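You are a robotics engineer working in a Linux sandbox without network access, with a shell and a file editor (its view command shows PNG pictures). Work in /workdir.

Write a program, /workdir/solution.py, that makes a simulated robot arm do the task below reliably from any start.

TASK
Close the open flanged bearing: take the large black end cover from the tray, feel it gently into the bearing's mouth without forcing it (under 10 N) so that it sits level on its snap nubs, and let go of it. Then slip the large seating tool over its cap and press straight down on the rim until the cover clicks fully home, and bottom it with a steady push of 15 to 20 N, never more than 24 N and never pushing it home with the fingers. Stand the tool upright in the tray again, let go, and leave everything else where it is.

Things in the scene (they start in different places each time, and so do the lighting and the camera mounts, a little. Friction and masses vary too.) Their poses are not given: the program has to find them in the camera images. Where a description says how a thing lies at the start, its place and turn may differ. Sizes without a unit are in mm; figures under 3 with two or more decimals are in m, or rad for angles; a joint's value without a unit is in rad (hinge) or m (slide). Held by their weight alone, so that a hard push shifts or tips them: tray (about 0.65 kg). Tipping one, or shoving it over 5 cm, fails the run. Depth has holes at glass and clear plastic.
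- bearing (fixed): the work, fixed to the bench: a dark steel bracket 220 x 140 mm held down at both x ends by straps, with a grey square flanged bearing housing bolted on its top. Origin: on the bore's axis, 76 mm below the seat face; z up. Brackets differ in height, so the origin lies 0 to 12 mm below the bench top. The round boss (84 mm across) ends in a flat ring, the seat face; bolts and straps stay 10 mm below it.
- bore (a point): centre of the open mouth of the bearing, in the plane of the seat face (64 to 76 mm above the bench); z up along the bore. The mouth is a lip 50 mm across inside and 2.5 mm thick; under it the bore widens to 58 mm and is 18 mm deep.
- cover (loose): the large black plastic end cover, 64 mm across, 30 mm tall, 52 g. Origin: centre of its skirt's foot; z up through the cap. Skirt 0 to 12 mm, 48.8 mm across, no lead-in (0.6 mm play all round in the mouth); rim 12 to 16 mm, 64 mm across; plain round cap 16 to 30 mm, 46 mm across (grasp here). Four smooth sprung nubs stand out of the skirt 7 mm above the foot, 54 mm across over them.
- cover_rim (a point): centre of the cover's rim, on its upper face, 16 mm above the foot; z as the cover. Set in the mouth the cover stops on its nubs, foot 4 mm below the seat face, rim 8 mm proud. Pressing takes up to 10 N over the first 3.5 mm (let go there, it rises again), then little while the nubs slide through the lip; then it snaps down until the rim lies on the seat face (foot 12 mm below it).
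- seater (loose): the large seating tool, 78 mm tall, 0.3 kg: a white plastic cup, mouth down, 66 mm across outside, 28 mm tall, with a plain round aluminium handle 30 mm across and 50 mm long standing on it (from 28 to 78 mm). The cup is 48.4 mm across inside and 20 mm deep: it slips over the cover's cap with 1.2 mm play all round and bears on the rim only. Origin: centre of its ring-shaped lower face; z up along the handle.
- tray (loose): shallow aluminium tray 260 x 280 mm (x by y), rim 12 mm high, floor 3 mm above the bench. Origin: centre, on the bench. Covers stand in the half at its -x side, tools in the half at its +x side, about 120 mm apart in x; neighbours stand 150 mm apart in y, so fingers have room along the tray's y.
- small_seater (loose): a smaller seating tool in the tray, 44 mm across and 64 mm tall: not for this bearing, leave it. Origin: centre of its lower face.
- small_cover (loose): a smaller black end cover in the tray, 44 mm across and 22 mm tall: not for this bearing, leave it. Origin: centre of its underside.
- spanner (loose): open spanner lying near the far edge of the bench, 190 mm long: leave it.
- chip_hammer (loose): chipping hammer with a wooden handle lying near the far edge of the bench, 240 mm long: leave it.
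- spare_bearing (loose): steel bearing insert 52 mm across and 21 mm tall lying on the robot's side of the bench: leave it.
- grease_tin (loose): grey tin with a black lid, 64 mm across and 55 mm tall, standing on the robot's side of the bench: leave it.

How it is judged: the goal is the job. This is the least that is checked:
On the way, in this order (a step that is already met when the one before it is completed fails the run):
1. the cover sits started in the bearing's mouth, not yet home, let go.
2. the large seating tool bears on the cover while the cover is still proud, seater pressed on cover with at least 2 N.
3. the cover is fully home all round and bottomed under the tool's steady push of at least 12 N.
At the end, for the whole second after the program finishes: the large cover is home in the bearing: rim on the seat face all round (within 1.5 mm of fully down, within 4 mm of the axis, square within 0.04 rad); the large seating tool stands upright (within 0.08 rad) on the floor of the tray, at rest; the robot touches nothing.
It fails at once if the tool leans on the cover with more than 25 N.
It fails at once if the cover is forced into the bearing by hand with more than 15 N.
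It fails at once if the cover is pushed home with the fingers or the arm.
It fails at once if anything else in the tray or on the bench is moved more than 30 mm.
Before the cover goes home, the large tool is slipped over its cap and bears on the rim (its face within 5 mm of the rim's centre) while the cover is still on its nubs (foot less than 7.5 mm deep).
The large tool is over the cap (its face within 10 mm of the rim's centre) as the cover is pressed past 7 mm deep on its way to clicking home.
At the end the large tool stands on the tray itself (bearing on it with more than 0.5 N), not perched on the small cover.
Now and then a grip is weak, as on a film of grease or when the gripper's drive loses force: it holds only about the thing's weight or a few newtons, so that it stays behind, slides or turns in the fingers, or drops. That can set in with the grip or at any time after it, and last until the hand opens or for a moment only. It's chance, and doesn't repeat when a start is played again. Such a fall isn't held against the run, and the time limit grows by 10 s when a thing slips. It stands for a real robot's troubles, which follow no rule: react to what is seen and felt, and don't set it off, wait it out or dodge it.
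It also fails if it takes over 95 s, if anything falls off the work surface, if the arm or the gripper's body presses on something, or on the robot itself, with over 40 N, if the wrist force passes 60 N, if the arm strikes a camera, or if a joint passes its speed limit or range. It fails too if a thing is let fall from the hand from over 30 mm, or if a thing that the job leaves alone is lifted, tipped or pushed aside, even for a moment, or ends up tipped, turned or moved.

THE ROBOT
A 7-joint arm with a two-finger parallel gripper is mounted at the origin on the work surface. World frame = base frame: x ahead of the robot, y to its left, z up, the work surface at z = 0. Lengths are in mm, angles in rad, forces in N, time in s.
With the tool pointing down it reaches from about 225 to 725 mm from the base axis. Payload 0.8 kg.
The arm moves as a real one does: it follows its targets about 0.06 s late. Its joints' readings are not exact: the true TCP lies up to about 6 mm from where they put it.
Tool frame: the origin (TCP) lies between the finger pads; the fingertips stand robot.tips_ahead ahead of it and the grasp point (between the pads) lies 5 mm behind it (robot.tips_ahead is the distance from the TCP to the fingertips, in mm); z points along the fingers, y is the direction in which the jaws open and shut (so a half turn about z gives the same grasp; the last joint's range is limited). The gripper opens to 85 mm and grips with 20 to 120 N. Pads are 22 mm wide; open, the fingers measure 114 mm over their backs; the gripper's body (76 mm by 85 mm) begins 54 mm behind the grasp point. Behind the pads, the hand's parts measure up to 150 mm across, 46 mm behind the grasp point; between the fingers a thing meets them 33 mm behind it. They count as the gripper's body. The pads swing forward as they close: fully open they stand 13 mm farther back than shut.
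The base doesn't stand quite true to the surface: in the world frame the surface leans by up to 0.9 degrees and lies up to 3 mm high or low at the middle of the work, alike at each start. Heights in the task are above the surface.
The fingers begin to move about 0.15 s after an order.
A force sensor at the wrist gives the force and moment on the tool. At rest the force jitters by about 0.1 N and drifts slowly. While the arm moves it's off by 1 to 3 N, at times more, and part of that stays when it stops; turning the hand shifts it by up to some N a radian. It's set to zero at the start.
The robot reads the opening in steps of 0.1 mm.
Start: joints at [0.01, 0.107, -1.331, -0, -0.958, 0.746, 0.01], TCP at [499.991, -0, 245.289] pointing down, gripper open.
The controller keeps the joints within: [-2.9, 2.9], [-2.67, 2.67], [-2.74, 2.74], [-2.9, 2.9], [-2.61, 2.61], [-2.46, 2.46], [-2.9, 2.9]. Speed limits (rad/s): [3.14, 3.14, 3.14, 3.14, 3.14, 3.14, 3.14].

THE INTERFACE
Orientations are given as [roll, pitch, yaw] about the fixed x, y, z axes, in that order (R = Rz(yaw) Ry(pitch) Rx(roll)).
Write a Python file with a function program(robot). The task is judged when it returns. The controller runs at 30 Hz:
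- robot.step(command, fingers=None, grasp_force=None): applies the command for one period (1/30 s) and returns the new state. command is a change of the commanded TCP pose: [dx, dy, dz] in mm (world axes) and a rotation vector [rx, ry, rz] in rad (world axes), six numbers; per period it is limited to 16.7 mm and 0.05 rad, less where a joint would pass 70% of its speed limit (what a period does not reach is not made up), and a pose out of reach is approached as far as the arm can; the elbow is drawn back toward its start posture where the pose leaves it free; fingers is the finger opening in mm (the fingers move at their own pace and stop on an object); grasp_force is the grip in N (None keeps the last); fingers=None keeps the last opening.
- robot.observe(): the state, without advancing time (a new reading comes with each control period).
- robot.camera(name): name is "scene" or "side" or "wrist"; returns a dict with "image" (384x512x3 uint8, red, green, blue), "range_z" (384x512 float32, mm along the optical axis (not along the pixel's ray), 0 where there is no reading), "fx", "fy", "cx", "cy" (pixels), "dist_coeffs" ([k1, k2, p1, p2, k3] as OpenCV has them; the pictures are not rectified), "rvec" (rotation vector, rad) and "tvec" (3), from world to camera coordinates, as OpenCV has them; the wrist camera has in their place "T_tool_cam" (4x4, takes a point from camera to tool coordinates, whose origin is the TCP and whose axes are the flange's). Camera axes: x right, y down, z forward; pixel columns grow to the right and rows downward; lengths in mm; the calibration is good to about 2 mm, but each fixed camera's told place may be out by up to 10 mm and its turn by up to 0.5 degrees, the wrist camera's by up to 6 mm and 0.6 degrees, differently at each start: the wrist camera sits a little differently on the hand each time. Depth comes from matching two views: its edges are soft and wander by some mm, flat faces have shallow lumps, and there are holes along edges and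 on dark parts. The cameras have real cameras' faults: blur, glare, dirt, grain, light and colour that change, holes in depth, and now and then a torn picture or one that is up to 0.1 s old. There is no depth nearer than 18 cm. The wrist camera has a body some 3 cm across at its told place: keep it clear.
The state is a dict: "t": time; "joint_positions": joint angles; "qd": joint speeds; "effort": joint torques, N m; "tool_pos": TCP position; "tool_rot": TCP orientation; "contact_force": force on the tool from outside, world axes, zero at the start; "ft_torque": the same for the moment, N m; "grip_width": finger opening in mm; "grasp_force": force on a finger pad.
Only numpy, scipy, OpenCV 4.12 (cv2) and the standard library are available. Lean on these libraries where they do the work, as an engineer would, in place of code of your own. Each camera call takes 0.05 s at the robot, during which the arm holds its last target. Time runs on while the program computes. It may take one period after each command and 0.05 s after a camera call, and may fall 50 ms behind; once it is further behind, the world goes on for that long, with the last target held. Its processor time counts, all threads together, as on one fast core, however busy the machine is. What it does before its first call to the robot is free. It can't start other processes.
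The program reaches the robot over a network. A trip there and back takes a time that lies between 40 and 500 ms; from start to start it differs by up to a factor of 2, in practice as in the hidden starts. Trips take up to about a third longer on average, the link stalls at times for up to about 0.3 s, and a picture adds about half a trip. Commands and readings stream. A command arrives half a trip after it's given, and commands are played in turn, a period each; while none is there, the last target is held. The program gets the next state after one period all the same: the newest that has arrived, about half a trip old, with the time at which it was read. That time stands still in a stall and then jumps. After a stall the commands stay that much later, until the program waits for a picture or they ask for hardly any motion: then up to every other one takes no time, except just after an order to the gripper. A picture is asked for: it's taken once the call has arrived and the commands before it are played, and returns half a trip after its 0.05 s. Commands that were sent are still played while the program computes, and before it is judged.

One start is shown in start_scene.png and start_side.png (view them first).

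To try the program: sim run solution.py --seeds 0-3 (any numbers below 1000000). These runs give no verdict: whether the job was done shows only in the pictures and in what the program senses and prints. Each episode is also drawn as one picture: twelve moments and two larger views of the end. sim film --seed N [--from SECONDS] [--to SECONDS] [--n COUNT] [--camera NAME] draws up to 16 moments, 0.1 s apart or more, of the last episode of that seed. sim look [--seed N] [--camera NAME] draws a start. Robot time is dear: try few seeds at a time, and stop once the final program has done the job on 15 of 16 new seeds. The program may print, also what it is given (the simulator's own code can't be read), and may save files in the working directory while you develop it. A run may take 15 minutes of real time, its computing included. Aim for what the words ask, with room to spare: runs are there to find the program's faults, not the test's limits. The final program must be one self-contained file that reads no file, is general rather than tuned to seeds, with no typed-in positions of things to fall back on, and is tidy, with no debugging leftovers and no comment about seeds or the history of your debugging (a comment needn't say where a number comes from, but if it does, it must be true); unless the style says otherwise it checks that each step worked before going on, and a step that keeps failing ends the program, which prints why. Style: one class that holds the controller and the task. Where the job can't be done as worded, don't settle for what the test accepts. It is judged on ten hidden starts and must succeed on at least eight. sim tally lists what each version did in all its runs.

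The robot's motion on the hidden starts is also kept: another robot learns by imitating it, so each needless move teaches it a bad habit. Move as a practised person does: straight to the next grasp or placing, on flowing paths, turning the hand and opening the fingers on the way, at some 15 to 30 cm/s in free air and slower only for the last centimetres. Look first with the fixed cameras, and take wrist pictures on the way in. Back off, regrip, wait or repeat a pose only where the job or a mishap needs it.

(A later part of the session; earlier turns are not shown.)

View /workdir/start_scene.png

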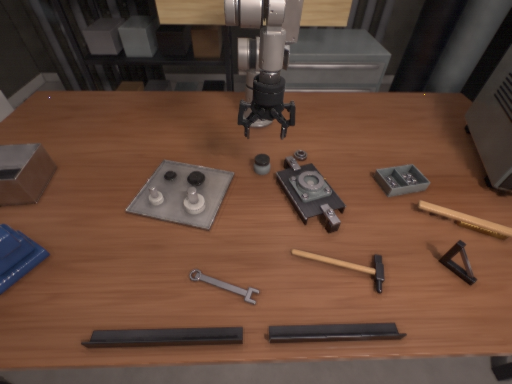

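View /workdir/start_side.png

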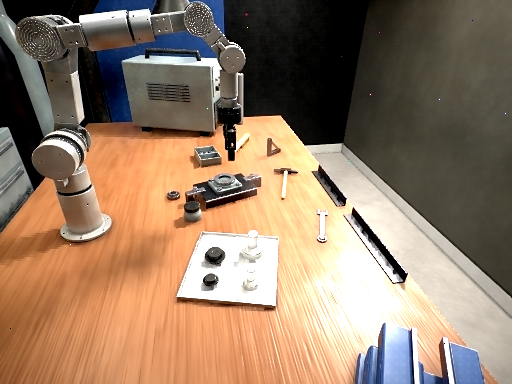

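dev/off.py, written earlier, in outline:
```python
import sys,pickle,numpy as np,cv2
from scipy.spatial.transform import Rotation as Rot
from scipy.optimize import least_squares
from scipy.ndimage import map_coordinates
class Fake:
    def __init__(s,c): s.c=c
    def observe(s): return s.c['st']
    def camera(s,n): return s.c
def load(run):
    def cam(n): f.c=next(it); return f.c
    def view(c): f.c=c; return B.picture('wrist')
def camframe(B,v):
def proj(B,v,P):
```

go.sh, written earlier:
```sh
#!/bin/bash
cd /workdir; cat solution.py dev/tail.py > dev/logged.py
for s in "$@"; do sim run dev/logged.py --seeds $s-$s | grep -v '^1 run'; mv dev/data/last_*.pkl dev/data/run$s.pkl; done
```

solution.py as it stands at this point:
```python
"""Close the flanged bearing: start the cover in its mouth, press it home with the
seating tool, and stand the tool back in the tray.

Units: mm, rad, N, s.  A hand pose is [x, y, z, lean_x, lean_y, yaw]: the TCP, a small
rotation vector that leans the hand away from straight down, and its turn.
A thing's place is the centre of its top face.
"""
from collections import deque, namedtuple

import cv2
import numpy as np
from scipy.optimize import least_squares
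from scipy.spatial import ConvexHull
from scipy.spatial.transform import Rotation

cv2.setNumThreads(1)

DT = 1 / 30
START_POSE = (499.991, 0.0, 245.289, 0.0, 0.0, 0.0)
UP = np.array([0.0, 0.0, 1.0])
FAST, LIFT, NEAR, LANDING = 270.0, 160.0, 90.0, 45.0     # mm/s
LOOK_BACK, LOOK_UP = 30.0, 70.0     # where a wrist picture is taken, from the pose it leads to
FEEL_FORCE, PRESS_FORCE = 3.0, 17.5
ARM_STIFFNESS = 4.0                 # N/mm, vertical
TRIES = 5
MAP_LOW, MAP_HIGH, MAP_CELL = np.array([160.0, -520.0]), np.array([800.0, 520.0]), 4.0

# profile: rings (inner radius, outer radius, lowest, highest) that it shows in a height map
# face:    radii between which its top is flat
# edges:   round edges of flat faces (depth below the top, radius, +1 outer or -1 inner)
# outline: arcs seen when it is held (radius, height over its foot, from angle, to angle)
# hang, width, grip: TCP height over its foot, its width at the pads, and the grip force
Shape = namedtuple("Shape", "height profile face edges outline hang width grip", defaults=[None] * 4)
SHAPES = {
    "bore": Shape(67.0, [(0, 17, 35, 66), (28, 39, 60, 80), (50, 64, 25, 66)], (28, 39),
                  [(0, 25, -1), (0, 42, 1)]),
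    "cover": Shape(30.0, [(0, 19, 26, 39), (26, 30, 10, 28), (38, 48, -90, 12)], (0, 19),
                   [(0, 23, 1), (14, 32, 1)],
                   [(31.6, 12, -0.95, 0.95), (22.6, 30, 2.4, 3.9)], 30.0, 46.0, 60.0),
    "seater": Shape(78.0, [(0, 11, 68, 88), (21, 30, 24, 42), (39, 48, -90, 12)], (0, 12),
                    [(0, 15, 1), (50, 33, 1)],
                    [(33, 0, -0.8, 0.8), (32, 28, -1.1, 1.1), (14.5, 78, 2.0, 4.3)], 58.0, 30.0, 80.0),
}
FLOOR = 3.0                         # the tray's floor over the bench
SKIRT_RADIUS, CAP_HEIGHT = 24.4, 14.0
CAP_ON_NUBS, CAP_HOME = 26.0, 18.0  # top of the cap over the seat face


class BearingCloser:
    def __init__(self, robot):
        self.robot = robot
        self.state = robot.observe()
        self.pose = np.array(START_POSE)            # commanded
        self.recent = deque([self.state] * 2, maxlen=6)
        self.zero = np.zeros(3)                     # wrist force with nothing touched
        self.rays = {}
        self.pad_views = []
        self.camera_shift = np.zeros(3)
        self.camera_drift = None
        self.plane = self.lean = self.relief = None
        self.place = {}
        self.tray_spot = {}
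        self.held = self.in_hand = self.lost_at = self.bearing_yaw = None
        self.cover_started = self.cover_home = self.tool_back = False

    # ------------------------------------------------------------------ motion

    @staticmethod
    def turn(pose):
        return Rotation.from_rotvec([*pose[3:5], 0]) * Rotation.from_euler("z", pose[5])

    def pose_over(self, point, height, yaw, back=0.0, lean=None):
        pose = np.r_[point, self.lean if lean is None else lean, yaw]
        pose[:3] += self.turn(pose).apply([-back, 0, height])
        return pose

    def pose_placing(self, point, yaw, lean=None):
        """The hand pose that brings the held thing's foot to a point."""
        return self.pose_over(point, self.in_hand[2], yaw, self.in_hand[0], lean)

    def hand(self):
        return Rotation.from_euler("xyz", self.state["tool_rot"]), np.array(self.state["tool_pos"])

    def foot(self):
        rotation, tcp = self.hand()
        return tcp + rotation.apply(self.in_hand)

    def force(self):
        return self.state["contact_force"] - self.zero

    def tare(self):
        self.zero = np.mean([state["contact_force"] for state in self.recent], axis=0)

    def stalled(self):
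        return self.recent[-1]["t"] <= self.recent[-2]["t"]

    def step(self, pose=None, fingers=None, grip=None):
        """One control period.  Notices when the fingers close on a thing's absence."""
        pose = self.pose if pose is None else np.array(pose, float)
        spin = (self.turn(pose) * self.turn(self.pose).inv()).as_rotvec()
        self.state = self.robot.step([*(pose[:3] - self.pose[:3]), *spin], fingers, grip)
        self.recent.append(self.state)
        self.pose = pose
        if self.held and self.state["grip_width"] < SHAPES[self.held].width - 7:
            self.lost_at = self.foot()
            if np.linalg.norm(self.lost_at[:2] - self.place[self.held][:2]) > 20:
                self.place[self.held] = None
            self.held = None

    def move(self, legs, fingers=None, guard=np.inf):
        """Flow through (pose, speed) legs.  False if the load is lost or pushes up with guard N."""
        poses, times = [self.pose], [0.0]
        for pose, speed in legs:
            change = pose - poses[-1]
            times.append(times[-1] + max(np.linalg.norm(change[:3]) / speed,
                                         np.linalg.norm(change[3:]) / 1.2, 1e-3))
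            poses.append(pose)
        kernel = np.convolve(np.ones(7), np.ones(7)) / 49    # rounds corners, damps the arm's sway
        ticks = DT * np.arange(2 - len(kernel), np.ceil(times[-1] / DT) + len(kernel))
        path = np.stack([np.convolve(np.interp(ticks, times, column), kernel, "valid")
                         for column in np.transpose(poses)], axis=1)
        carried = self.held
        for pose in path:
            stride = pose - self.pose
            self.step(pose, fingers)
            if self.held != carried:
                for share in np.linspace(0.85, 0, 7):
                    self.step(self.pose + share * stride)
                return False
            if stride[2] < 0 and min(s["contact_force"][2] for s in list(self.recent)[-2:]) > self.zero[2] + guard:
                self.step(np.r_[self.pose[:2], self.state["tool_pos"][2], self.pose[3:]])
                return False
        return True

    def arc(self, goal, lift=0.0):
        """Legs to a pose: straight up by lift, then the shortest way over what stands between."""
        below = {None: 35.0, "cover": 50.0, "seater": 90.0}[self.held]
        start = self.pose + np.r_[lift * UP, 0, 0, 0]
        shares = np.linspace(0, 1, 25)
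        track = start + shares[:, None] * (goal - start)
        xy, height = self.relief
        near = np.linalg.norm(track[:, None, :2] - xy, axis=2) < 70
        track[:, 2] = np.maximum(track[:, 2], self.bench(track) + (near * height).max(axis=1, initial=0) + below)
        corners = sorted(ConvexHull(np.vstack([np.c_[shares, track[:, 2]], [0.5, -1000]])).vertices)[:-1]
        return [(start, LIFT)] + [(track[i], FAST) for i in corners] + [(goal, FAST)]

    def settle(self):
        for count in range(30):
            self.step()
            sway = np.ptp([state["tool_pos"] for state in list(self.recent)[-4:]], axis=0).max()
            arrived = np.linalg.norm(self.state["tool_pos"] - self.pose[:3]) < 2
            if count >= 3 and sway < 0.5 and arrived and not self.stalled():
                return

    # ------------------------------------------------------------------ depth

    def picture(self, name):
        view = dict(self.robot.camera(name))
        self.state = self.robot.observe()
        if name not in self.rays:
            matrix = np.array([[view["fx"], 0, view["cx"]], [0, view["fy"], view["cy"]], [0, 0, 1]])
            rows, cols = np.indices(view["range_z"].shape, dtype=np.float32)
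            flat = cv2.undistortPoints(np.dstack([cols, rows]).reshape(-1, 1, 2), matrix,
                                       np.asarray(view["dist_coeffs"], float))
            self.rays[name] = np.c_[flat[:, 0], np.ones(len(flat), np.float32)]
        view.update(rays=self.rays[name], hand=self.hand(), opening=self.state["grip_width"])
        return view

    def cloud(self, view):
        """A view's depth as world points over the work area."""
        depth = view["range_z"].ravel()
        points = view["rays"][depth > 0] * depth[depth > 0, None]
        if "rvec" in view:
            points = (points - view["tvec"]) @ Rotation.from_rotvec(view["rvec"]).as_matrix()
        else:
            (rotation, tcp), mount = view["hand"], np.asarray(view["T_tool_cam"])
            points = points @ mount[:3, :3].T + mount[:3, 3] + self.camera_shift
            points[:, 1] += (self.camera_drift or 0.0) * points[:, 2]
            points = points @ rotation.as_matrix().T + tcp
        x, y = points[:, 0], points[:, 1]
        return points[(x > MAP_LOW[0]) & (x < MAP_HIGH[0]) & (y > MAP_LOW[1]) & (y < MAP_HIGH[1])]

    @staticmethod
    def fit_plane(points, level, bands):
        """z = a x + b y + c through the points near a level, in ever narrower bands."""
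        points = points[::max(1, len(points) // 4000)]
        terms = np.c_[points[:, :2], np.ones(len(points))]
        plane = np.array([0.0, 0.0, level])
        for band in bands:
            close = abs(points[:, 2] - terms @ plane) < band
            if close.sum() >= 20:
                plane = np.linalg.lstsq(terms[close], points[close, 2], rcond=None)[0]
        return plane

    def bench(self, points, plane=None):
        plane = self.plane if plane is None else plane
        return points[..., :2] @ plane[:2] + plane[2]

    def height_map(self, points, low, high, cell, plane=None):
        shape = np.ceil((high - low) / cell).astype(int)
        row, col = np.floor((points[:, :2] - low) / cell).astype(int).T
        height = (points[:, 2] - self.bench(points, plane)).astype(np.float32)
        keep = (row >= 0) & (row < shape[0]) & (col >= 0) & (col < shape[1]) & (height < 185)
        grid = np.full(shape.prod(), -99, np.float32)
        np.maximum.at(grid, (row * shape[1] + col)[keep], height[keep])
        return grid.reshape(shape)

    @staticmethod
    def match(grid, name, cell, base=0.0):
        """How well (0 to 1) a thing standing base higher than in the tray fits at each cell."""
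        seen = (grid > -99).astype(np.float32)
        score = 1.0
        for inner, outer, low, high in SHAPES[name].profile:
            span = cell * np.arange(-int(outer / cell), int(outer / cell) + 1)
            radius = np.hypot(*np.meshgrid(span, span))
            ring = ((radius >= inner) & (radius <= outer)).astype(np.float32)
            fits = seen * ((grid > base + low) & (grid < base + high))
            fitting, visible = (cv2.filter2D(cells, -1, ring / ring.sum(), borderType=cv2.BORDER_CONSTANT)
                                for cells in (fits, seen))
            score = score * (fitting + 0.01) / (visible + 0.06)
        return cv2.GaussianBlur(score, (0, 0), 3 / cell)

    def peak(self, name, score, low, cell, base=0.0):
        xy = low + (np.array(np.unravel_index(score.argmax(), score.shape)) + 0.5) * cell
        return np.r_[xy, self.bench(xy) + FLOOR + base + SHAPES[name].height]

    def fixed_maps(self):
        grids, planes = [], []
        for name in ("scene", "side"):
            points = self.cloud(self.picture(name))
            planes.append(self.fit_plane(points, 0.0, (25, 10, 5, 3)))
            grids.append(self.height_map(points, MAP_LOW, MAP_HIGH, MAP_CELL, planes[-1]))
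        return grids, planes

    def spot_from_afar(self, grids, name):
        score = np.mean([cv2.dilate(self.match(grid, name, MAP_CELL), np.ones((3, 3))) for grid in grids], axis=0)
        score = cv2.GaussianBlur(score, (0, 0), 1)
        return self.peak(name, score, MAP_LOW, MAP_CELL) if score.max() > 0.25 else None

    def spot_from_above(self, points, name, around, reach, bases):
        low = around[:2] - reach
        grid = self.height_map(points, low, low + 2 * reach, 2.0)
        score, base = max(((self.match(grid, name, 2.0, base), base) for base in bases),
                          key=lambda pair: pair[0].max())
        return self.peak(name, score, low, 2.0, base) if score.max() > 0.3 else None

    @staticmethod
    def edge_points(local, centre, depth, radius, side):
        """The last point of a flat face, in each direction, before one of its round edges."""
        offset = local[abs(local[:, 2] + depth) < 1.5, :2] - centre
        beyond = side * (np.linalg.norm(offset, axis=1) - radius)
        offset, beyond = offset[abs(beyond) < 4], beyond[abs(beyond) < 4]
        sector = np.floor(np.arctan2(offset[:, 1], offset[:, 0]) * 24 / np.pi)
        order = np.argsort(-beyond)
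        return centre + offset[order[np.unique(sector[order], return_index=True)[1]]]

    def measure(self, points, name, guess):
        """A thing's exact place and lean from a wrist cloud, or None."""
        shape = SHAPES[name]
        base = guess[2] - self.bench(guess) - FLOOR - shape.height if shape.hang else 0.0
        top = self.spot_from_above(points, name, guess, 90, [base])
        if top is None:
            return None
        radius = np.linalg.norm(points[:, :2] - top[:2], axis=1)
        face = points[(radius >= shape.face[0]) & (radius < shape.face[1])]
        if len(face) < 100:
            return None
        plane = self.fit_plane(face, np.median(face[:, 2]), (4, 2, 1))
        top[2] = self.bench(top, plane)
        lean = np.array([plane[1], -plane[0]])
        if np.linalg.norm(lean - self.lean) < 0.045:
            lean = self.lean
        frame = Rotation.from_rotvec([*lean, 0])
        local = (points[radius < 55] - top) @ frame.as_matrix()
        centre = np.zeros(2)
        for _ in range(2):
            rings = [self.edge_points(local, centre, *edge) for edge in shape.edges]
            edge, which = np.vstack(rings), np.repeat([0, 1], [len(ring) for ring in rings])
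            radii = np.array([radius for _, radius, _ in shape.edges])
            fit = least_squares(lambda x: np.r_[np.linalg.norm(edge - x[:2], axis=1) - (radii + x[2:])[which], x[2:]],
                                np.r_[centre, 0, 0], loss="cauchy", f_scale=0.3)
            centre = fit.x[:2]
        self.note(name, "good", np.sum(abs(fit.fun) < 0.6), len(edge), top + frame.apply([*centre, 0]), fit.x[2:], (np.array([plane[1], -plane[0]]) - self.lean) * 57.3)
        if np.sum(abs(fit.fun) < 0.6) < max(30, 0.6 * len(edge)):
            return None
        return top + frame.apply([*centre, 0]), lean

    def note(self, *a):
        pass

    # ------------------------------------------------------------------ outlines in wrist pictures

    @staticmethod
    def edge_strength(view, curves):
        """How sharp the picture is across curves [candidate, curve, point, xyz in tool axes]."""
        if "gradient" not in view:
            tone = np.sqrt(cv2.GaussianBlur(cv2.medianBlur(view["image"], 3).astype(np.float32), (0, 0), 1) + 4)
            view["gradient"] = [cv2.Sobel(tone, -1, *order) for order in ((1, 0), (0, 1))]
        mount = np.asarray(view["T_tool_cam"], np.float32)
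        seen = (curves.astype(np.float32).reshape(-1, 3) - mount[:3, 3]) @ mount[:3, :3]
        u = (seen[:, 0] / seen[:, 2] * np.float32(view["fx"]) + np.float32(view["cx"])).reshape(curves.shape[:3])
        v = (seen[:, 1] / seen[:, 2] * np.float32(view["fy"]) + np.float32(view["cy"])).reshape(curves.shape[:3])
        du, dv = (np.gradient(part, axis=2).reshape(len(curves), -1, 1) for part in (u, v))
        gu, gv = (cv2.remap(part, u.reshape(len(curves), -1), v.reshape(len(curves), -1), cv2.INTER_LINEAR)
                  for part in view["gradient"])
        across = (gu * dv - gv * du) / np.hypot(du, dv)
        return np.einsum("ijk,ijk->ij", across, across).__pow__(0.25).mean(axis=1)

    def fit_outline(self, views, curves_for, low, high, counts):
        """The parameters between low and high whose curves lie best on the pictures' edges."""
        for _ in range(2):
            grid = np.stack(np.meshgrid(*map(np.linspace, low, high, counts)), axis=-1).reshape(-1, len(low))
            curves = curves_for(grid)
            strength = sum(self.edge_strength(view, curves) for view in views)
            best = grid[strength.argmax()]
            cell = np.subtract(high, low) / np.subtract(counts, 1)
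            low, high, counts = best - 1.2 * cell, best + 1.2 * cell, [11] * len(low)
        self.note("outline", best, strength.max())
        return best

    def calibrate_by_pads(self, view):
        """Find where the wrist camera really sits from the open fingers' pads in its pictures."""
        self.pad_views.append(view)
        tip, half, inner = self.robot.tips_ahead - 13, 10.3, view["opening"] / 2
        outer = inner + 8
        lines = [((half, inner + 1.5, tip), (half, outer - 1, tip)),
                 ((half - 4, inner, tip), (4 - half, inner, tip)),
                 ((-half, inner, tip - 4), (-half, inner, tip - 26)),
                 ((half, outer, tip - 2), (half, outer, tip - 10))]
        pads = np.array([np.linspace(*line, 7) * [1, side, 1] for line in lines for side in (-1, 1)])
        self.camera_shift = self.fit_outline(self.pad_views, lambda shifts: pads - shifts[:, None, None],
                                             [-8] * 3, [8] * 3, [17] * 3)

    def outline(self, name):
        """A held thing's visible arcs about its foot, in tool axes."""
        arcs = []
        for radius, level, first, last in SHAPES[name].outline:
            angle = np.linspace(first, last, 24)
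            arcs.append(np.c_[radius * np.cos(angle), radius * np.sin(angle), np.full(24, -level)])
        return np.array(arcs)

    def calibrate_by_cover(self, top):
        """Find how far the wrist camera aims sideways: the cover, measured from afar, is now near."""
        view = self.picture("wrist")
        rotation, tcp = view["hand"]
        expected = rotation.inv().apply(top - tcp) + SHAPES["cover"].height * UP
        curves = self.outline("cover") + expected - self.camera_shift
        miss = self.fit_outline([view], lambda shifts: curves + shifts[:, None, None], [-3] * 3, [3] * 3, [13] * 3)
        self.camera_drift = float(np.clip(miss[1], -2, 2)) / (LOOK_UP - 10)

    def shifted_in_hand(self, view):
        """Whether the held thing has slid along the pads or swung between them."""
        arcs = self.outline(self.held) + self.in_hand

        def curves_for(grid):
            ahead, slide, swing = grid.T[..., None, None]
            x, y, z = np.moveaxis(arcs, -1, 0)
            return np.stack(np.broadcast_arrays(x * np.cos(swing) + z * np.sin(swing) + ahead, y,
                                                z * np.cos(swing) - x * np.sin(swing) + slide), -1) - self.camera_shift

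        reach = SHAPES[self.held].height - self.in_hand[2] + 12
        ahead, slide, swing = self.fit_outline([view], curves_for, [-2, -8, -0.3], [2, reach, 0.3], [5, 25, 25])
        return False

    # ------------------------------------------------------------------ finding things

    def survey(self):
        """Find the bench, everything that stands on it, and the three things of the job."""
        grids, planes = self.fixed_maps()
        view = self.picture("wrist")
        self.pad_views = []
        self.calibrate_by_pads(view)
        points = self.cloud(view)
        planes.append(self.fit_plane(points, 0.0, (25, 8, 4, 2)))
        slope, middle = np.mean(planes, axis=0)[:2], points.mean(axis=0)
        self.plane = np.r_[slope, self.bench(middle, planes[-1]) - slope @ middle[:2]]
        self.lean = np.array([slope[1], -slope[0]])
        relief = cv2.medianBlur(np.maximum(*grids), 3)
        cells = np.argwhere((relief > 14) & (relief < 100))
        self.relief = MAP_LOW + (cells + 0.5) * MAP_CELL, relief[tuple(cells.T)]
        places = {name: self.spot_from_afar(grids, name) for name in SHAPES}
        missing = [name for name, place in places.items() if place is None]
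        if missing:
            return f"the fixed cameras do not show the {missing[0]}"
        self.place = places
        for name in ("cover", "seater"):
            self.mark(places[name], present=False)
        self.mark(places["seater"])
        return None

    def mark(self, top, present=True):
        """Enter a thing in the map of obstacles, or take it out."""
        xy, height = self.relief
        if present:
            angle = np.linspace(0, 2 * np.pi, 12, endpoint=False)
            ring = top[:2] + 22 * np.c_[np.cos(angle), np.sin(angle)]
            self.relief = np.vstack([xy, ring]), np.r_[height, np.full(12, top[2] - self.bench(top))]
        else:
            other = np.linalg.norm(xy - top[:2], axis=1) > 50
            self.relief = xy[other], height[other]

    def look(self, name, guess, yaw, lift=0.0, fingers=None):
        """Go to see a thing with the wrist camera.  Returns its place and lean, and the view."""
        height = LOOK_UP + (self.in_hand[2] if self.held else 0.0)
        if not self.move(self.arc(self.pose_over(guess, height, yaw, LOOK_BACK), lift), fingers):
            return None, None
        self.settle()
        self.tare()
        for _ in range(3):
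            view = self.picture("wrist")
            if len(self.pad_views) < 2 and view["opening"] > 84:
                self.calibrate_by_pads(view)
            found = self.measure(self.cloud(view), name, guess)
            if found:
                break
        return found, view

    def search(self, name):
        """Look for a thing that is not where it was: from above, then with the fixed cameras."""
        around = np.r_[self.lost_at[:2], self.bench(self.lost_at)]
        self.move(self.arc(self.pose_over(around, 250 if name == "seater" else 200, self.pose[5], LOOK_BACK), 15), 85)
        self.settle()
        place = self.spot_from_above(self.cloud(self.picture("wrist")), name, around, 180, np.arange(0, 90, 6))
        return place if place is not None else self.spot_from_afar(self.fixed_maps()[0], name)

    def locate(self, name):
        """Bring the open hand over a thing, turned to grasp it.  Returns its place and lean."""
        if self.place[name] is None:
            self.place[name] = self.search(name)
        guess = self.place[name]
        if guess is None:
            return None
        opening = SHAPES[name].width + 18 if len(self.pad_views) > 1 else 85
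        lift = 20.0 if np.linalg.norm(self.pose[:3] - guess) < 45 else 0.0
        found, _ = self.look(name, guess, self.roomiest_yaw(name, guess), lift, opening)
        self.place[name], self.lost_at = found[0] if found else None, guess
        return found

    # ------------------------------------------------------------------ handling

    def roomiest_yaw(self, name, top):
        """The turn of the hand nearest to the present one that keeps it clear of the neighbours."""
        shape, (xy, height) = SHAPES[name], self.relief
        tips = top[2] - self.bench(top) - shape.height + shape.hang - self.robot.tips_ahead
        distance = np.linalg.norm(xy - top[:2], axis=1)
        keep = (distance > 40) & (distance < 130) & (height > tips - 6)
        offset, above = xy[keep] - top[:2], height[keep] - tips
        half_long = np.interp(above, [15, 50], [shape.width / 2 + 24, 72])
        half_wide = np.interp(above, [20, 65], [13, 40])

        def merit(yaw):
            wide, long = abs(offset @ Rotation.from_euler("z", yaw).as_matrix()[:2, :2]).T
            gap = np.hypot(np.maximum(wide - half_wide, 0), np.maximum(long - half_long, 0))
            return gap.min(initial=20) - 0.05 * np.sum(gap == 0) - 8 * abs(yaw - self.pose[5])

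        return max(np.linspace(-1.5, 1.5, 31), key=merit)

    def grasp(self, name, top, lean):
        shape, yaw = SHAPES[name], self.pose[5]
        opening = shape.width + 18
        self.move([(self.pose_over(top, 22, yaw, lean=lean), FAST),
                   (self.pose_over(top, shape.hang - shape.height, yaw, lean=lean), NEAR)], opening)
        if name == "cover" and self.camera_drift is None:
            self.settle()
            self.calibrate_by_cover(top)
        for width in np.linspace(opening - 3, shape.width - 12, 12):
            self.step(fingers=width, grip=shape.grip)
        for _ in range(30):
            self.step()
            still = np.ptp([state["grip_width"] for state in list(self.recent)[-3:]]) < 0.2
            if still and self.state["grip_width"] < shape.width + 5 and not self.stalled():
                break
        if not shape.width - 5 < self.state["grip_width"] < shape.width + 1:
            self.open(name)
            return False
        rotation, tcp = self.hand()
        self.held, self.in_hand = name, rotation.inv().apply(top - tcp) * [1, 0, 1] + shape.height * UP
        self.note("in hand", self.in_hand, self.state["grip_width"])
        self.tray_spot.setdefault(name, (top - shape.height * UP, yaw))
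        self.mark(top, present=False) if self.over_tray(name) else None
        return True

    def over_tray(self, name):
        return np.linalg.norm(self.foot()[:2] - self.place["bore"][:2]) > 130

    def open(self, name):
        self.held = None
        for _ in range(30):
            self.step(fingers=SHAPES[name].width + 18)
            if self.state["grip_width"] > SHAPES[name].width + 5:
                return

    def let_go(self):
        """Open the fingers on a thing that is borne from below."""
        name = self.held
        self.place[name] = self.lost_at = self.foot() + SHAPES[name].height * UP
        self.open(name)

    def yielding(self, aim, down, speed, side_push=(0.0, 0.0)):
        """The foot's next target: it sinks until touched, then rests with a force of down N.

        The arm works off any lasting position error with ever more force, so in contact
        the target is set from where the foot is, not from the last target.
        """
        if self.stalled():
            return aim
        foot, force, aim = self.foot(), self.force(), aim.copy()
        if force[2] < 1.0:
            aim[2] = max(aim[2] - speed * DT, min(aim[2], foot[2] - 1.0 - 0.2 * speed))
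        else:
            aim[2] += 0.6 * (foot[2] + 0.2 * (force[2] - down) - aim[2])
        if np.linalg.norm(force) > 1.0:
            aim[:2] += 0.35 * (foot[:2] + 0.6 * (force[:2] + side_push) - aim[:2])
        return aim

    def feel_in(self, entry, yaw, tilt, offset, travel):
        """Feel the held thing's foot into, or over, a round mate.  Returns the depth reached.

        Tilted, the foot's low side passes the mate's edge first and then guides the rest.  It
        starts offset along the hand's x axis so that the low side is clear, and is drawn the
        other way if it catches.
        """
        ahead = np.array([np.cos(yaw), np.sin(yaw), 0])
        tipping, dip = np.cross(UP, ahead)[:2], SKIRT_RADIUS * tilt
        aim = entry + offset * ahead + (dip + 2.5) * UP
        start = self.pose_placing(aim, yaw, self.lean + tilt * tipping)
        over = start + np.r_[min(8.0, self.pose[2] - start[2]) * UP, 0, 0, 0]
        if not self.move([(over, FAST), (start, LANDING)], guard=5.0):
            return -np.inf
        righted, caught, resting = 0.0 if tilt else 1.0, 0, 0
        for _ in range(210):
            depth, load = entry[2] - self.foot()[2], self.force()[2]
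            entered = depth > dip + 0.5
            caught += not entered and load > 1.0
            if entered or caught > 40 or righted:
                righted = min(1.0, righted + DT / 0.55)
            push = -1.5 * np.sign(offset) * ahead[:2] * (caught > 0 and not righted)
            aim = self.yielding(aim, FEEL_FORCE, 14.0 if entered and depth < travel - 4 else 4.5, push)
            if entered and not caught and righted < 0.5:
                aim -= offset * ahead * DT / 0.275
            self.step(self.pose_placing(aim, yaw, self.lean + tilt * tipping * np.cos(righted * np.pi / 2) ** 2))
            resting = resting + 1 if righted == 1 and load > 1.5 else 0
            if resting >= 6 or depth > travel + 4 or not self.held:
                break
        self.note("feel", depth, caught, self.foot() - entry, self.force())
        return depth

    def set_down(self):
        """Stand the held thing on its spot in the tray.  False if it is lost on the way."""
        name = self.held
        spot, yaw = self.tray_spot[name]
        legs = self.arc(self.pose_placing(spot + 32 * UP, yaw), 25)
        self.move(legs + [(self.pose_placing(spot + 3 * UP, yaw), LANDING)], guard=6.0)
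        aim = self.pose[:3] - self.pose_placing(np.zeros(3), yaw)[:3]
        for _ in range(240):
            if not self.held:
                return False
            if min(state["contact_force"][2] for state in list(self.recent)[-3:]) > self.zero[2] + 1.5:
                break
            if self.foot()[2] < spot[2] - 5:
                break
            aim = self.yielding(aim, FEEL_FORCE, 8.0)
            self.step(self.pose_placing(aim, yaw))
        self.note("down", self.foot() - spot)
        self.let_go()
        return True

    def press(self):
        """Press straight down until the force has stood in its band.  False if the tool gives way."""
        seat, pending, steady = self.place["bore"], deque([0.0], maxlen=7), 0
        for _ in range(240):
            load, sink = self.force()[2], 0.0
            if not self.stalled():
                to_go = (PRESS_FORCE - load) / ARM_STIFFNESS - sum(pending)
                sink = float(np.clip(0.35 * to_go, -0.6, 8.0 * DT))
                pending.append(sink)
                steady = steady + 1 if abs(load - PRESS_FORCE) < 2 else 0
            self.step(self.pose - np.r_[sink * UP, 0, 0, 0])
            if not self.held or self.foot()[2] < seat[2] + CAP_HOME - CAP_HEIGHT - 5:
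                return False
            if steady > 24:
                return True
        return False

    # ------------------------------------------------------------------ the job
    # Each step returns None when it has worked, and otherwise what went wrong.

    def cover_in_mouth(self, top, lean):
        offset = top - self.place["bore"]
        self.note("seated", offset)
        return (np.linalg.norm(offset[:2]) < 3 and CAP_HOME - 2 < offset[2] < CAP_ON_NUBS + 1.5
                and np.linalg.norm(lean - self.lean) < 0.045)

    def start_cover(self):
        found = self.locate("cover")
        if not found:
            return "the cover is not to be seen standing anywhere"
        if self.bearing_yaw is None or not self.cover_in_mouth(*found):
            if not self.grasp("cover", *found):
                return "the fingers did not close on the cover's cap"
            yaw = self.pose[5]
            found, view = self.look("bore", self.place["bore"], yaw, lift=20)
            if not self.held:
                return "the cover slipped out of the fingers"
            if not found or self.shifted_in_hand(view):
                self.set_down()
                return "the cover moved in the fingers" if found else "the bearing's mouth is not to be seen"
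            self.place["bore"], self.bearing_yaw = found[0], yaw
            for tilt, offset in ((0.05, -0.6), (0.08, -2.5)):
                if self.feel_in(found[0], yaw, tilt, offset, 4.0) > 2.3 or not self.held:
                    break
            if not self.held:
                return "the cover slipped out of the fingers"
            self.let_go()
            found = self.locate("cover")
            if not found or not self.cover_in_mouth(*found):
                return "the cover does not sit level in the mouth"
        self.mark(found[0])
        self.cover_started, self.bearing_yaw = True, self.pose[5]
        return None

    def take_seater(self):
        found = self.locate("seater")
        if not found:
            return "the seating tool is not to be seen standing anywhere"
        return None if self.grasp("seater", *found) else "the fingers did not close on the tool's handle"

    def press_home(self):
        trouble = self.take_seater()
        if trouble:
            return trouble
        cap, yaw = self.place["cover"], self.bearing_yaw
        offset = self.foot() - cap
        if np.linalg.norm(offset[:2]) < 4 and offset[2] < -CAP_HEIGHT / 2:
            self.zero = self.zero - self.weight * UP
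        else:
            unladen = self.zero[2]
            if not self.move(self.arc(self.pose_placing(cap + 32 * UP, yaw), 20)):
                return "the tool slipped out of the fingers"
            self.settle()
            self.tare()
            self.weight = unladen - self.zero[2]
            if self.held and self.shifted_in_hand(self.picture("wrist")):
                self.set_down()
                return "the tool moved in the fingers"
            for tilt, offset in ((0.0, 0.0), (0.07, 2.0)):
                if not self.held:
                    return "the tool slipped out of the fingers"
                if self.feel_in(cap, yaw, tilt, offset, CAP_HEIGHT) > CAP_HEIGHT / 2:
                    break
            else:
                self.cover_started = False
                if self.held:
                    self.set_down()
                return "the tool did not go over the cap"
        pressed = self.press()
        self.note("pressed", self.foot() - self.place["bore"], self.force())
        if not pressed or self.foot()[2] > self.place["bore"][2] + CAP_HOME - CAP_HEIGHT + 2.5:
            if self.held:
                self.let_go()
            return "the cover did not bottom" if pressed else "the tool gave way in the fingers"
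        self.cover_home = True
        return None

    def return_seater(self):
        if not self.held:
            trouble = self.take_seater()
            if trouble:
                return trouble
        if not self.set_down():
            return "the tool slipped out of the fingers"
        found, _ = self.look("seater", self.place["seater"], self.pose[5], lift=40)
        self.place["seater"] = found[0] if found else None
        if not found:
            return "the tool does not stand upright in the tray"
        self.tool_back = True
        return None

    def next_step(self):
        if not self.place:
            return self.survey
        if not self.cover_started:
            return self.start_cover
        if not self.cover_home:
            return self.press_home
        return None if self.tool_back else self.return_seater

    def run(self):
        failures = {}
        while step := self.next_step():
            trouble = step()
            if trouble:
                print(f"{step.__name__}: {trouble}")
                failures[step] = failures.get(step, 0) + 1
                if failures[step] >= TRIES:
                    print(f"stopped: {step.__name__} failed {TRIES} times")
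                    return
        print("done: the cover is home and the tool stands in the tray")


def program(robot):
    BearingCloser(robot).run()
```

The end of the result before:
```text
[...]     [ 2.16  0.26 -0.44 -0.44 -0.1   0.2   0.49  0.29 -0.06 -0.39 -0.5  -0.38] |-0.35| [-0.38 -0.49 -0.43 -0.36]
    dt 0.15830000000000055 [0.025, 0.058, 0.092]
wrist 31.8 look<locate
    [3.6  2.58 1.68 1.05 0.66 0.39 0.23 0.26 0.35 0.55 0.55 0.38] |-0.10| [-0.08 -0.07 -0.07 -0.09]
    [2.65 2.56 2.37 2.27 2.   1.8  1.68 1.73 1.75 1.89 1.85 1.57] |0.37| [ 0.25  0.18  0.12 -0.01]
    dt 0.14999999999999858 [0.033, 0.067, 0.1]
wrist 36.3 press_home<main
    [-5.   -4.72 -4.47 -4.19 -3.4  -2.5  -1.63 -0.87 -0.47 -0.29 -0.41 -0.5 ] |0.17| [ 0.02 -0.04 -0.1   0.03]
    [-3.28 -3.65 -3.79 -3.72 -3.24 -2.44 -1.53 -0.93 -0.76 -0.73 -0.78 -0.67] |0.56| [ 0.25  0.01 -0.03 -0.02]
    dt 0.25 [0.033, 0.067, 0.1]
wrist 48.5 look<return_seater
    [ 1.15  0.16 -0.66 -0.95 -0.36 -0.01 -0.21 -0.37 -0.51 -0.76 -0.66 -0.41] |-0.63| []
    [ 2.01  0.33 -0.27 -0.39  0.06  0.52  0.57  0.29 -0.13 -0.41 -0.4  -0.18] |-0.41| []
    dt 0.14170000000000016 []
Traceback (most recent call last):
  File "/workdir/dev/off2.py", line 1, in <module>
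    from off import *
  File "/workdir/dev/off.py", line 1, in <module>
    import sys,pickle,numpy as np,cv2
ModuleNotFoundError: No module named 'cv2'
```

```bash
cd /workdir; cat > dev/off3.py <<'EOF'
from off import *
for run in sys.argv[1:]:
    d,B,view=load.__call__(run) if False else (None,None,None)
    d=pickle.load(open('dev/data/%s.pkl'%run,'rb')); f=Fake(d['pics'][0]); B=S.BearingCloser(f); B.note=lambda *a:None
    ims=[]
    for c in d['pics']:
        if c['cam']!='wrist' or not(c['held'] or 'by_cover' in c['name']): continue
        f.c=c; v=B.picture('wrist'); name=c['held'] or 'cover'; B.camera_shift=c['shift']
        cur=B.outline(name)+[0,0,S.SHAPES[name].hang+.5]-c['shift']
        b=B.fit_outline([v],lambda s:cur+s[:,None,None],[-5]*3,[5]*3,[15]*3)
        print(run,c['name'],b,'x+.45z %.2f'%(b[0]+.45*b[2]))
        im=cv2.resize((255*(c['image'][120:370,140:370,::-1]/255.)**.7).astype(np.uint8),None,fx=2.6,fy=2.6,interpolation=cv2.INTER_CUBIC)
        T=c['T_tool_cam'];Q=((cur+b).reshape(-1,3)-T[:3,3])@T[:3,:3]; uv=Q[:,:2]/Q[:,2:]*c['fx']+[c['cx']-140+.5,c['cy']-120+.5]
        for u in uv*2.6: cv2.circle(im,(int(u[0]),int(u[1])),1,(0,0,255),-1)
        ims.append(im)
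    cv2.imwrite('pics/ih_%s.png'%run,np.hstack([ims[0],ims[1],ims[-1]]))
cv2.imwrite('pics/tmp.png',np.vstack([cv2.imread('pics/ih_%s.png'%r) for r in sys.argv[1:4]]))
EOF
python3 dev/off3.py run0 run5
```

View /workdir/pics/tmp.png

```text
run0 wrist 3.3 calibrate_by_cover<grasp [-3.03  0.89  3.2 ] x+.45z -1.59
run0 wrist 6.2 look<start_cover [-1.26 -0.17  1.97] x+.45z -0.37
run0 wrist 17.6 press_home<main [-0.54 -0.34  0.37] x+.45z -0.38
run5 wrist 3.6 calibrate_by_cover<grasp [-1.8   0.17  1.46] x+.45z -1.14
run5 wrist 7.1 look<start_cover [ 0.17  0.17 -0.51] x+.45z -0.06
run5 wrist 20.5 look<start_cover [0.71 0.34 1.26] x+.45z 1.28
run5 wrist 36.3 press_home<main [-0.54 -0.51  1.46] x+.45z 0.11
```

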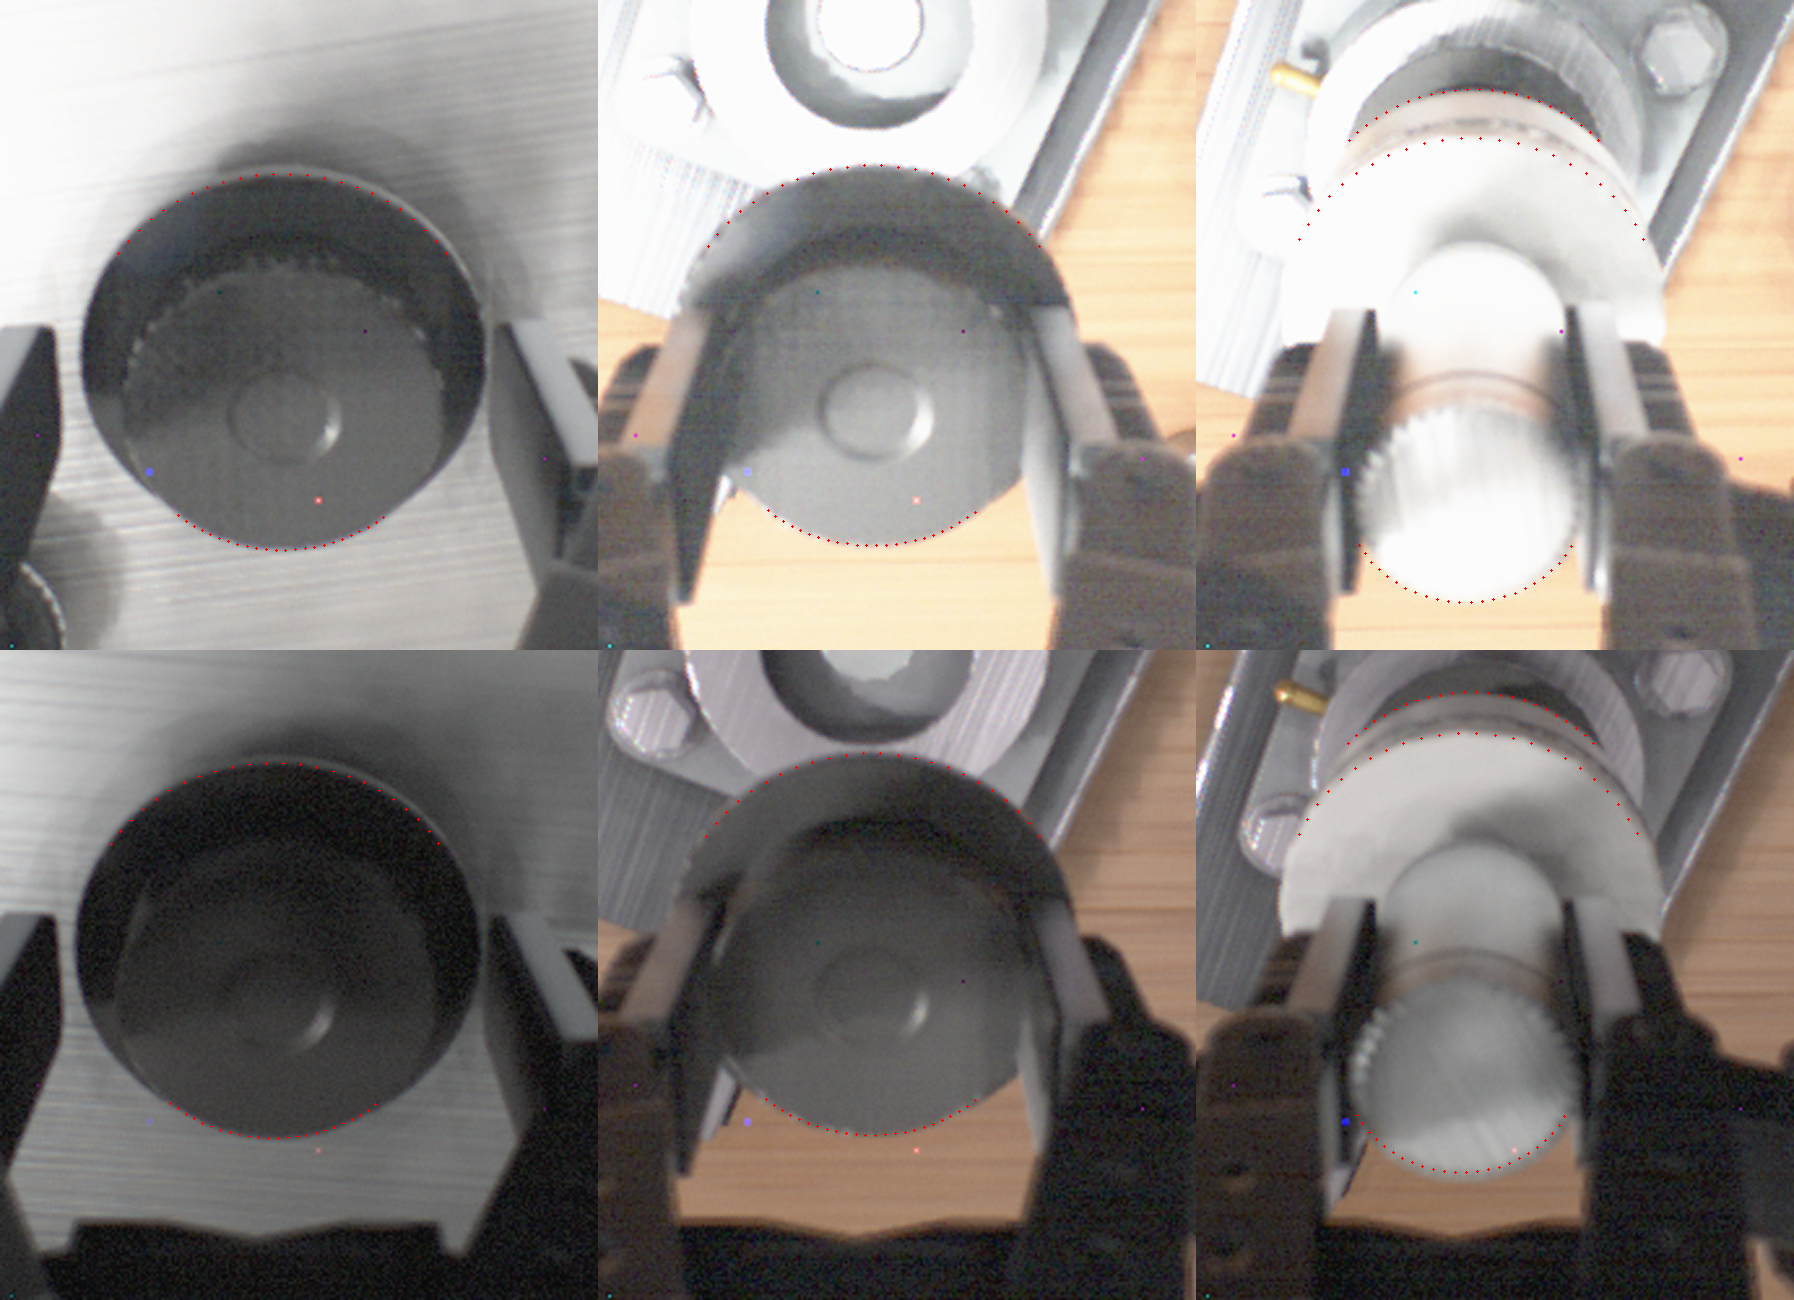

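```bash
cd /workdir; python3 - <<'EOF'
s=open('solution.py').read()
def rep(a,b,n=1):
    global s
    assert s.count(a)==n,(a,s.count(a)); s=s.replace(a,b)
rep('''        return self.state["contact_force"] - self.zero
''','''        return (self.recent[-1]["contact_force"] + self.recent[-2]["contact_force"]) / 2 - self.zero
''')
rep('''        xy, height = self.relief
        near =''','''        xy, height = self.obstacles(self.held)
        near =''')
rep('''            arrived = np.linalg.norm(self.state["tool_pos"] - self.pose[:3]) < 2
''','''            arrived = np.linalg.norm(self.state["tool_pos"] - self.pose[:3]) < 1.0 + 0.05 * count
''')
rep('''        view = dict(self.robot.camera(name))
        self.state = self.robot.observe()
''','''        """A camera's picture.  The wrist's is taken again if the arm has swayed meanwhile."""
        for _ in range(4):
            before = self.hand()
            view = dict(self.robot.camera(name))
            self.state = self.robot.observe()
            after = self.hand()
            if name != "wrist" or np.linalg.norm(after[1] - before[1]) < 0.8:
                break
        hand = Rotation.concatenate([before[0], after[0]]).mean(), (before[1] + after[1]) / 2
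''')
rep('hand=self.hand(), opening','hand=hand, opening')
rep('''    def outline(self, name):
        """A held thing's visible arcs about its foot, in tool axes."""
        arcs = []
        for radius, level, first, last in SHAPES[name].outline:
''','''    @staticmethod
    def arcs(outline):
        """Points on an outline's arcs, about the thing's foot in tool axes."""
        arcs = []
        for radius, level, first, last in outline:
''')
rep('self.outline("cover") + expected','self.arcs(COVER_IN_TRAY) + expected')
rep('self.outline(self.held)','self.arcs(SHAPES[self.held].outline)')
rep('FLOOR = 3.0 ','COVER_IN_TRAY = [(31.6, 16, -1.6, -0.1), (31.6, 16, 0.1, 1.6), (22.6, 30, 2.4, 3.9)]\nTOOL_WEIGHT = 2.9\nFLOOR = 3.0 ')
rep('''        self.relief = MAP_LOW + (cells + 0.5) * MAP_CELL, relief[tuple(cells.T)]
''','')
a=s.index('        self.place = places\n'); b=s.index('    def look(')
s=s[:a]+'''        self.place = places
        xy = MAP_LOW + (cells + 0.5) * MAP_CELL
        stays = np.all([np.linalg.norm(xy - places[name][:2], axis=1) > 50 for name in ("cover", "seater")], axis=0)
        self.relief = xy[stays], relief[tuple(cells[stays].T)]
        return None

    def obstacles(self, without):
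        """Positions and heights of all that stands on the bench, the two moved things included."""
        xy, height = self.relief
        angle = np.linspace(0, 2 * np.pi, 12, endpoint=False)
        for name in ("cover", "seater"):
            top = self.place[name]
            if name != without and top is not None:
                xy = np.vstack([xy, top[:2] + 28 * np.c_[np.cos(angle), np.sin(angle)]])
                height = np.r_[height, np.full(len(angle), top[2] - self.bench(top))]
        return xy, height

'''+s[b:]
rep('''        if not self.move(self.arc(self.pose_over(guess, height, yaw, LOOK_BACK), lift), fingers):
            return None, None
        self.settle()
        self.tare()
''','''        goal = self.pose_over(guess, height, yaw, LOOK_BACK)
        if np.linalg.norm(goal[:3] - self.pose[:3]) > 8 or abs(yaw - self.pose[5]) > 0.05:
            if not self.move(self.arc(goal, lift), fingers):
                return None, None
            self.settle()
            self.tare()
''')
rep("SHAPES[name], self.relief","SHAPES[name], self.obstacles(name)")
a=s.index('        for width in np.linspace(opening - 3'); b=s.index('    def open(')
s=s[:a]+'''        for count in range(45):
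            self.step(fingers=max(opening - 3 * (count + 1), shape.width - 12), grip=shape.grip)
            rotation, tcp = self.hand()
            offset = rotation.inv().apply(top - tcp)
            if count == 0 or self.state["grip_width"] > shape.width:
                ahead = offset[0]           # once the pads touch, the thing moves with the hand
            still = np.ptp([state["grip_width"] for state in list(self.recent)[-3:]]) < 0.2
            if count > 10 and still and self.state["grip_width"] < shape.width + 5 and not self.stalled():
                break
        self.note("in hand", ahead, offset, self.state["grip_width"], self.state["grasp_force"])
        if abs(self.state["grip_width"] - shape.width + 2) > 3 or self.state["grasp_force"] < shape.grip / 4:
            self.open(name)
            return False
        self.held, self.in_hand = name, np.array([ahead, 0, offset[2] + shape.height])
        self.tray_spot.setdefault(name, (top - shape.height * UP, yaw))
        return True

'''+s[b:]
rep("if np.linalg.norm(force) > 1.0:","if np.linalg.norm(force) > 1.3:")
rep("min(8.0, self.pose[2] - start[2])","min(16.0, self.pose[2] - start[2])")
rep("FAST, LIFT, NEAR, LANDING = 270.0, 160.0, 90.0, 45.0","FAST, LIFT, NEAR, LANDING = 270.0, 160.0, 90.0, 50.0")
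rep("caught += not entered and load > 1.0","caught += not entered and load > 1.3")
rep("- CAP_HEIGHT - 5:","- CAP_HEIGHT - 3.5:")
rep("if steady > 24:","if steady > 30:")
rep('''            for tilt, offset in ((0.05, -0.6), (0.08, -2.5)):
                if self.feel_in(found[0], yaw, tilt, offset, 4.0) > 2.3 or not self.held:
                    break
            if not self.held:
                return "the cover slipped out of the fingers"
''','''            started = any(self.held and self.feel_in(found[0], yaw, tilt, offset, 4.0) > 2.3
                          for tilt, offset in ((0.055, -1.0), (0.08, -3.0)))
            if not self.held:
                return "the cover slipped out of the fingers"
            if not started:
                self.set_down()
                return "the cover did not enter the mouth"
''')
rep("        self.mark(found[0])\n","")
rep("self.zero - self.weight * UP","self.zero - TOOL_WEIGHT * UP")
rep("            unladen = self.zero[2]\n","")
rep("            self.weight = unladen - self.zero[2]\n","")
open('solution.py','w').write(s)
EOF
dev/go.sh 5 1 2 3
```

```text
seed 5: ran (32.31 s, 0.3 s of it while the program computed)
  peaks (forces smoothed over 0.04 s; joint_speed as a share of its limit): {'wrist_N': 14.72, 'joint_speed': 0.25}
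  printed:
       0.6 outline [-4.76 -2.76 -1.48] 2.64
       2.2 outline [-4.76 -2.76 -1.48] 5.2
       2.2 cover good 95 95 [491.08 119.88  37.26] [-0.19 -0.28] [ 0.07 -0.32]
       3.5 outline [-0.38  0.38  0.  ] 3.44
       4.1 in hand -0.08 [-1.08  0.34  0.59] 43.71 61.29
       7.2 bore good 86 86 [ 659.54 -291.77   70.48] [ 0.27 -0.32] [-0.35 -0.28]
       7.2 outline [ 0.   -0.53  0.01] 2.92
       10.6 feel 4.38 0 [-0.64  0.3  -4.37] [0.32 0.9  1.84]
       12.1 cover good 97 96 [ 658.68 -291.95   95.78] [-0.11 -0.26] [-0.94  0.57]
       12.1 seated [-0.86 -0.18 25.3 ]
       14.6 seater good 85 89 [598.03  97.15  86.25] [-0.65 -0.77] [0.22 0.19]
       16.3 in hand -0.45 [ -0.73  -0.17 -19.85] 28.34 79.51
       19.0 outline [ 2.24 -3.42 -0.03] 2.7
       22.2 feel 13.71 0 [  0.26  -0.21 -13.74] [-0.1   0.29  2.46]
       25.7 pressed [ 0.42 -0.85  4.24] [-4.54  2.23 16.73]
       29.3 down [ 1.04  0.01 -0.01]
       30.9 seater good 86 90 [598.48  96.26  86.34] [-0.74 -0.82] [ 0.53 -0.57]
    done: the cover is home and the tool stands in the tray
seed 5 drawn, picture: /workdir/pics/film_13_5.png
seed 1: ran (35.03 s, 0.26 s of it while the program computed)
  peaks (forces smoothed over 0.04 s; joint_speed as a share of its limit): {'wrist_N': 14.54, 'joint_speed': 0.21}
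  printed:
       0.5 outline [2.   2.76 1.76] 2.46
       2.5 outline [2.   2.76 1.76] 4.93
       2.5 cover good 95 96 [591.49 175.23  40.04] [-0.29 -0.47] [0.33 0.13]
       4.0 outline [ 0.5   0.76 -0.12] 2.82
       4.5 in hand -0.29 [-0.89  0.23  0.55] 43.49 61.18
    start_cover: the cover slipped out of the fingers
       6.4 cover good 96 96 [588.05 168.73  39.92] [-0.36 -0.45] [ 0.6  -0.08]
       7.8 in hand -0.49 [-1.2   0.1   1.01] 43.49 61.16
       10.3 bore good 89 88 [ 628.52 -259.15   70.89] [ 0.2  -0.49] [-0.06 -0.21]
       10.3 outline [-0.24  0.52 -0.  ] 2.68
       13.6 feel 4.22 0 [-0.31  0.34 -4.24] [0.49 0.31 1.61]
       15.1 cover good 95 96 [ 628.   -259.25   96.42] [-0.28 -0.49] [-0.58  0.75]
       15.1 seated [-0.51 -0.11 25.52]
       17.5 seater good 82 85 [689.82 149.08  89.15] [-0.84 -1.01] [ 0.26 -0.1 ]
       19.1 in hand -0.56 [ -0.77   0.16 -19.15] 28.23 79.14
       21.8 outline [ 0.76  0.94 -0.03] 2.57
       25.0 feel 13.63 0 [  0.42  -0.24 -13.71] [-0.03  0.12  3.15]
       28.5 pressed [ 0.77 -0.72  4.4 ] [-3.87  1.72 15.75]
       32.0 down [ 0.38 -0.19  0.11]
       33.7 seater good 88 88 [689.08 147.82  88.37] [-0.7  -0.95] [-0.16 -0.22]
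    done: the cover is home and the tool stands in the tray
seed 1 drawn, picture: /workdir/pics/film_14_1.png
seed 2: ran (34.28 s, 0.38 s of it while the program computed)
  peaks (forces smoothed over 0.04 s; joint_speed as a share of its limit): {'wrist_N': 14.36, 'joint_speed': 0.2}
  printed:
       0.5 outline [ 4.   -2.   -0.24] 2.95
       2.3 outline [ 4.   -2.24  0.  ] 5.67
       2.3 cover good 97 96 [ 427.27 -195.55   36.87] [-0.37 -0.45] [-0.27  0.05]
       3.7 outline [-0.12 -0.12  0.62] 2.8
       4.2 in hand -0.11 [-1.29  0.07  0.67] 43.49 61.03
       7.2 bore good 90 91 [542.15 265.69  81.56] [ 0.15 -0.55] [0.09 0.14]
       7.2 outline [ 0.76  1.47 -0.1 ] 2.88
       10.6 feel 4.56 0 [-0.32 -0.06 -4.59] [ 0.4  -0.73  1.73]
       12.3 cover good 93 96 [541.42 265.6  107.03] [-0.32 -0.48] [0.89 0.92]
       12.3 seated [-0.72 -0.1  25.47]
       15.2 seater good 86 89 [ 480.92 -273.66   85.39] [-0.74 -0.93] [-0.97 -0.43]
       17.0 in hand -0.48 [ -0.69  -0.06 -19.17] 28.23 78.67
       20.2 outline [ 1.96 -1.8  -0.03] 2.18
       23.4 feel 13.97 0 [  0.46  -0.06 -13.99] [-0.03 -0.14  2.74]
       26.8 pressed [ 0.49 -0.23  3.99] [-3.68 -3.14 17.54]
       31.0 down [0.41 0.06 0.01]
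       32.9 seater good 80 86 [ 481.2  -274.09   85.62] [-0.73 -0.96] [-1.15  0.12]
    done: the cover is home and the tool stands in the tray
seed 2 drawn, picture: /workdir/pics/film_15_2.png
seed 3: ran (37.11 s, 0.36 s of it while the program computed)
  peaks (forces smoothed over 0.04 s; joint_speed as a share of its limit): {'wrist_N': 14.45, 'joint_speed': 0.22}
  printed:
       0.4 outline [-1.   -1.48  3.76] 2.68
       2.0 outline [-1.   -1.48  3.76] 5.22
       2.0 cover good 95 95 [482.59  60.94  37.03] [-0.28 -0.31] [0.55 0.13]
       3.4 outline [ 1.5   1.24 -1.5 ] 2.9
       4.0 in hand -0.02 [-1.24  0.24  0.56] 43.6 61.28
       6.0 bore good 81 80 [ 561.97 -209.23   77.32] [ 0.12 -0.47] [0.17 0.09]
       6.0 outline [ 0.24 -1.13  0.04] 3.13
       9.8 feel 4.85 0 [-0.57  0.89 -4.88] [-0.18  0.77  2.32]
       11.4 cover good 92 96 [ 561.5  -209.44  103.25] [-0.18 -0.32] [-0.81  0.58]
       11.4 seated [-0.47 -0.21 25.93]
       13.0 seater good 79 89 [593.3    9.76  86.02] [-0.71 -0.73] [0.08 0.38]
       14.7 in hand -0.51 [ -0.76  -0.04 -19.09] 28.23 78.71
    press_home: the tool slipped out of the fingers
       16.6 seater good 76 90 [589.87  -5.5   85.55] [-0.83 -0.94] [ 0.13 -0.33]
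       18.2 in hand -0.42 [ -0.66   0.07 -19.19] 28.34 78.69
       20.1 outline [ 2.72 -3.49 -0.04] 2.83
       23.7 feel 14.97 0 [  0.29   0.02 -14.99] [-0.3   0.85  2.13]
       25.7 pressed [ 2.15 -0.37  0.43] [-1.07  1.11  9.7 ]
    press_home: the tool gave way in the fingers
       27.3 seater good 75 87 [ 561.48 -211.07  159.51] [-0.64 -0.85] [ 0.18 -0.27]
       28.9 in hand -0.33 [ -0.36   0.93 -19.17] 28.23 78.69
       31.0 pressed [ 0.5  -0.26  4.13] [-3.53  3.06 17.3 ]
       33.9 down [ 0.42 -0.39  0.17]
       35.7 seater good 76 89 [592.86   8.01  85.96] [-0.61 -0.83] [ 0.21 -0.25]
    done: the cover is home and the tool stands in the tray
seed 3 drawn, picture: /workdir/pics/film_16_3.png
```

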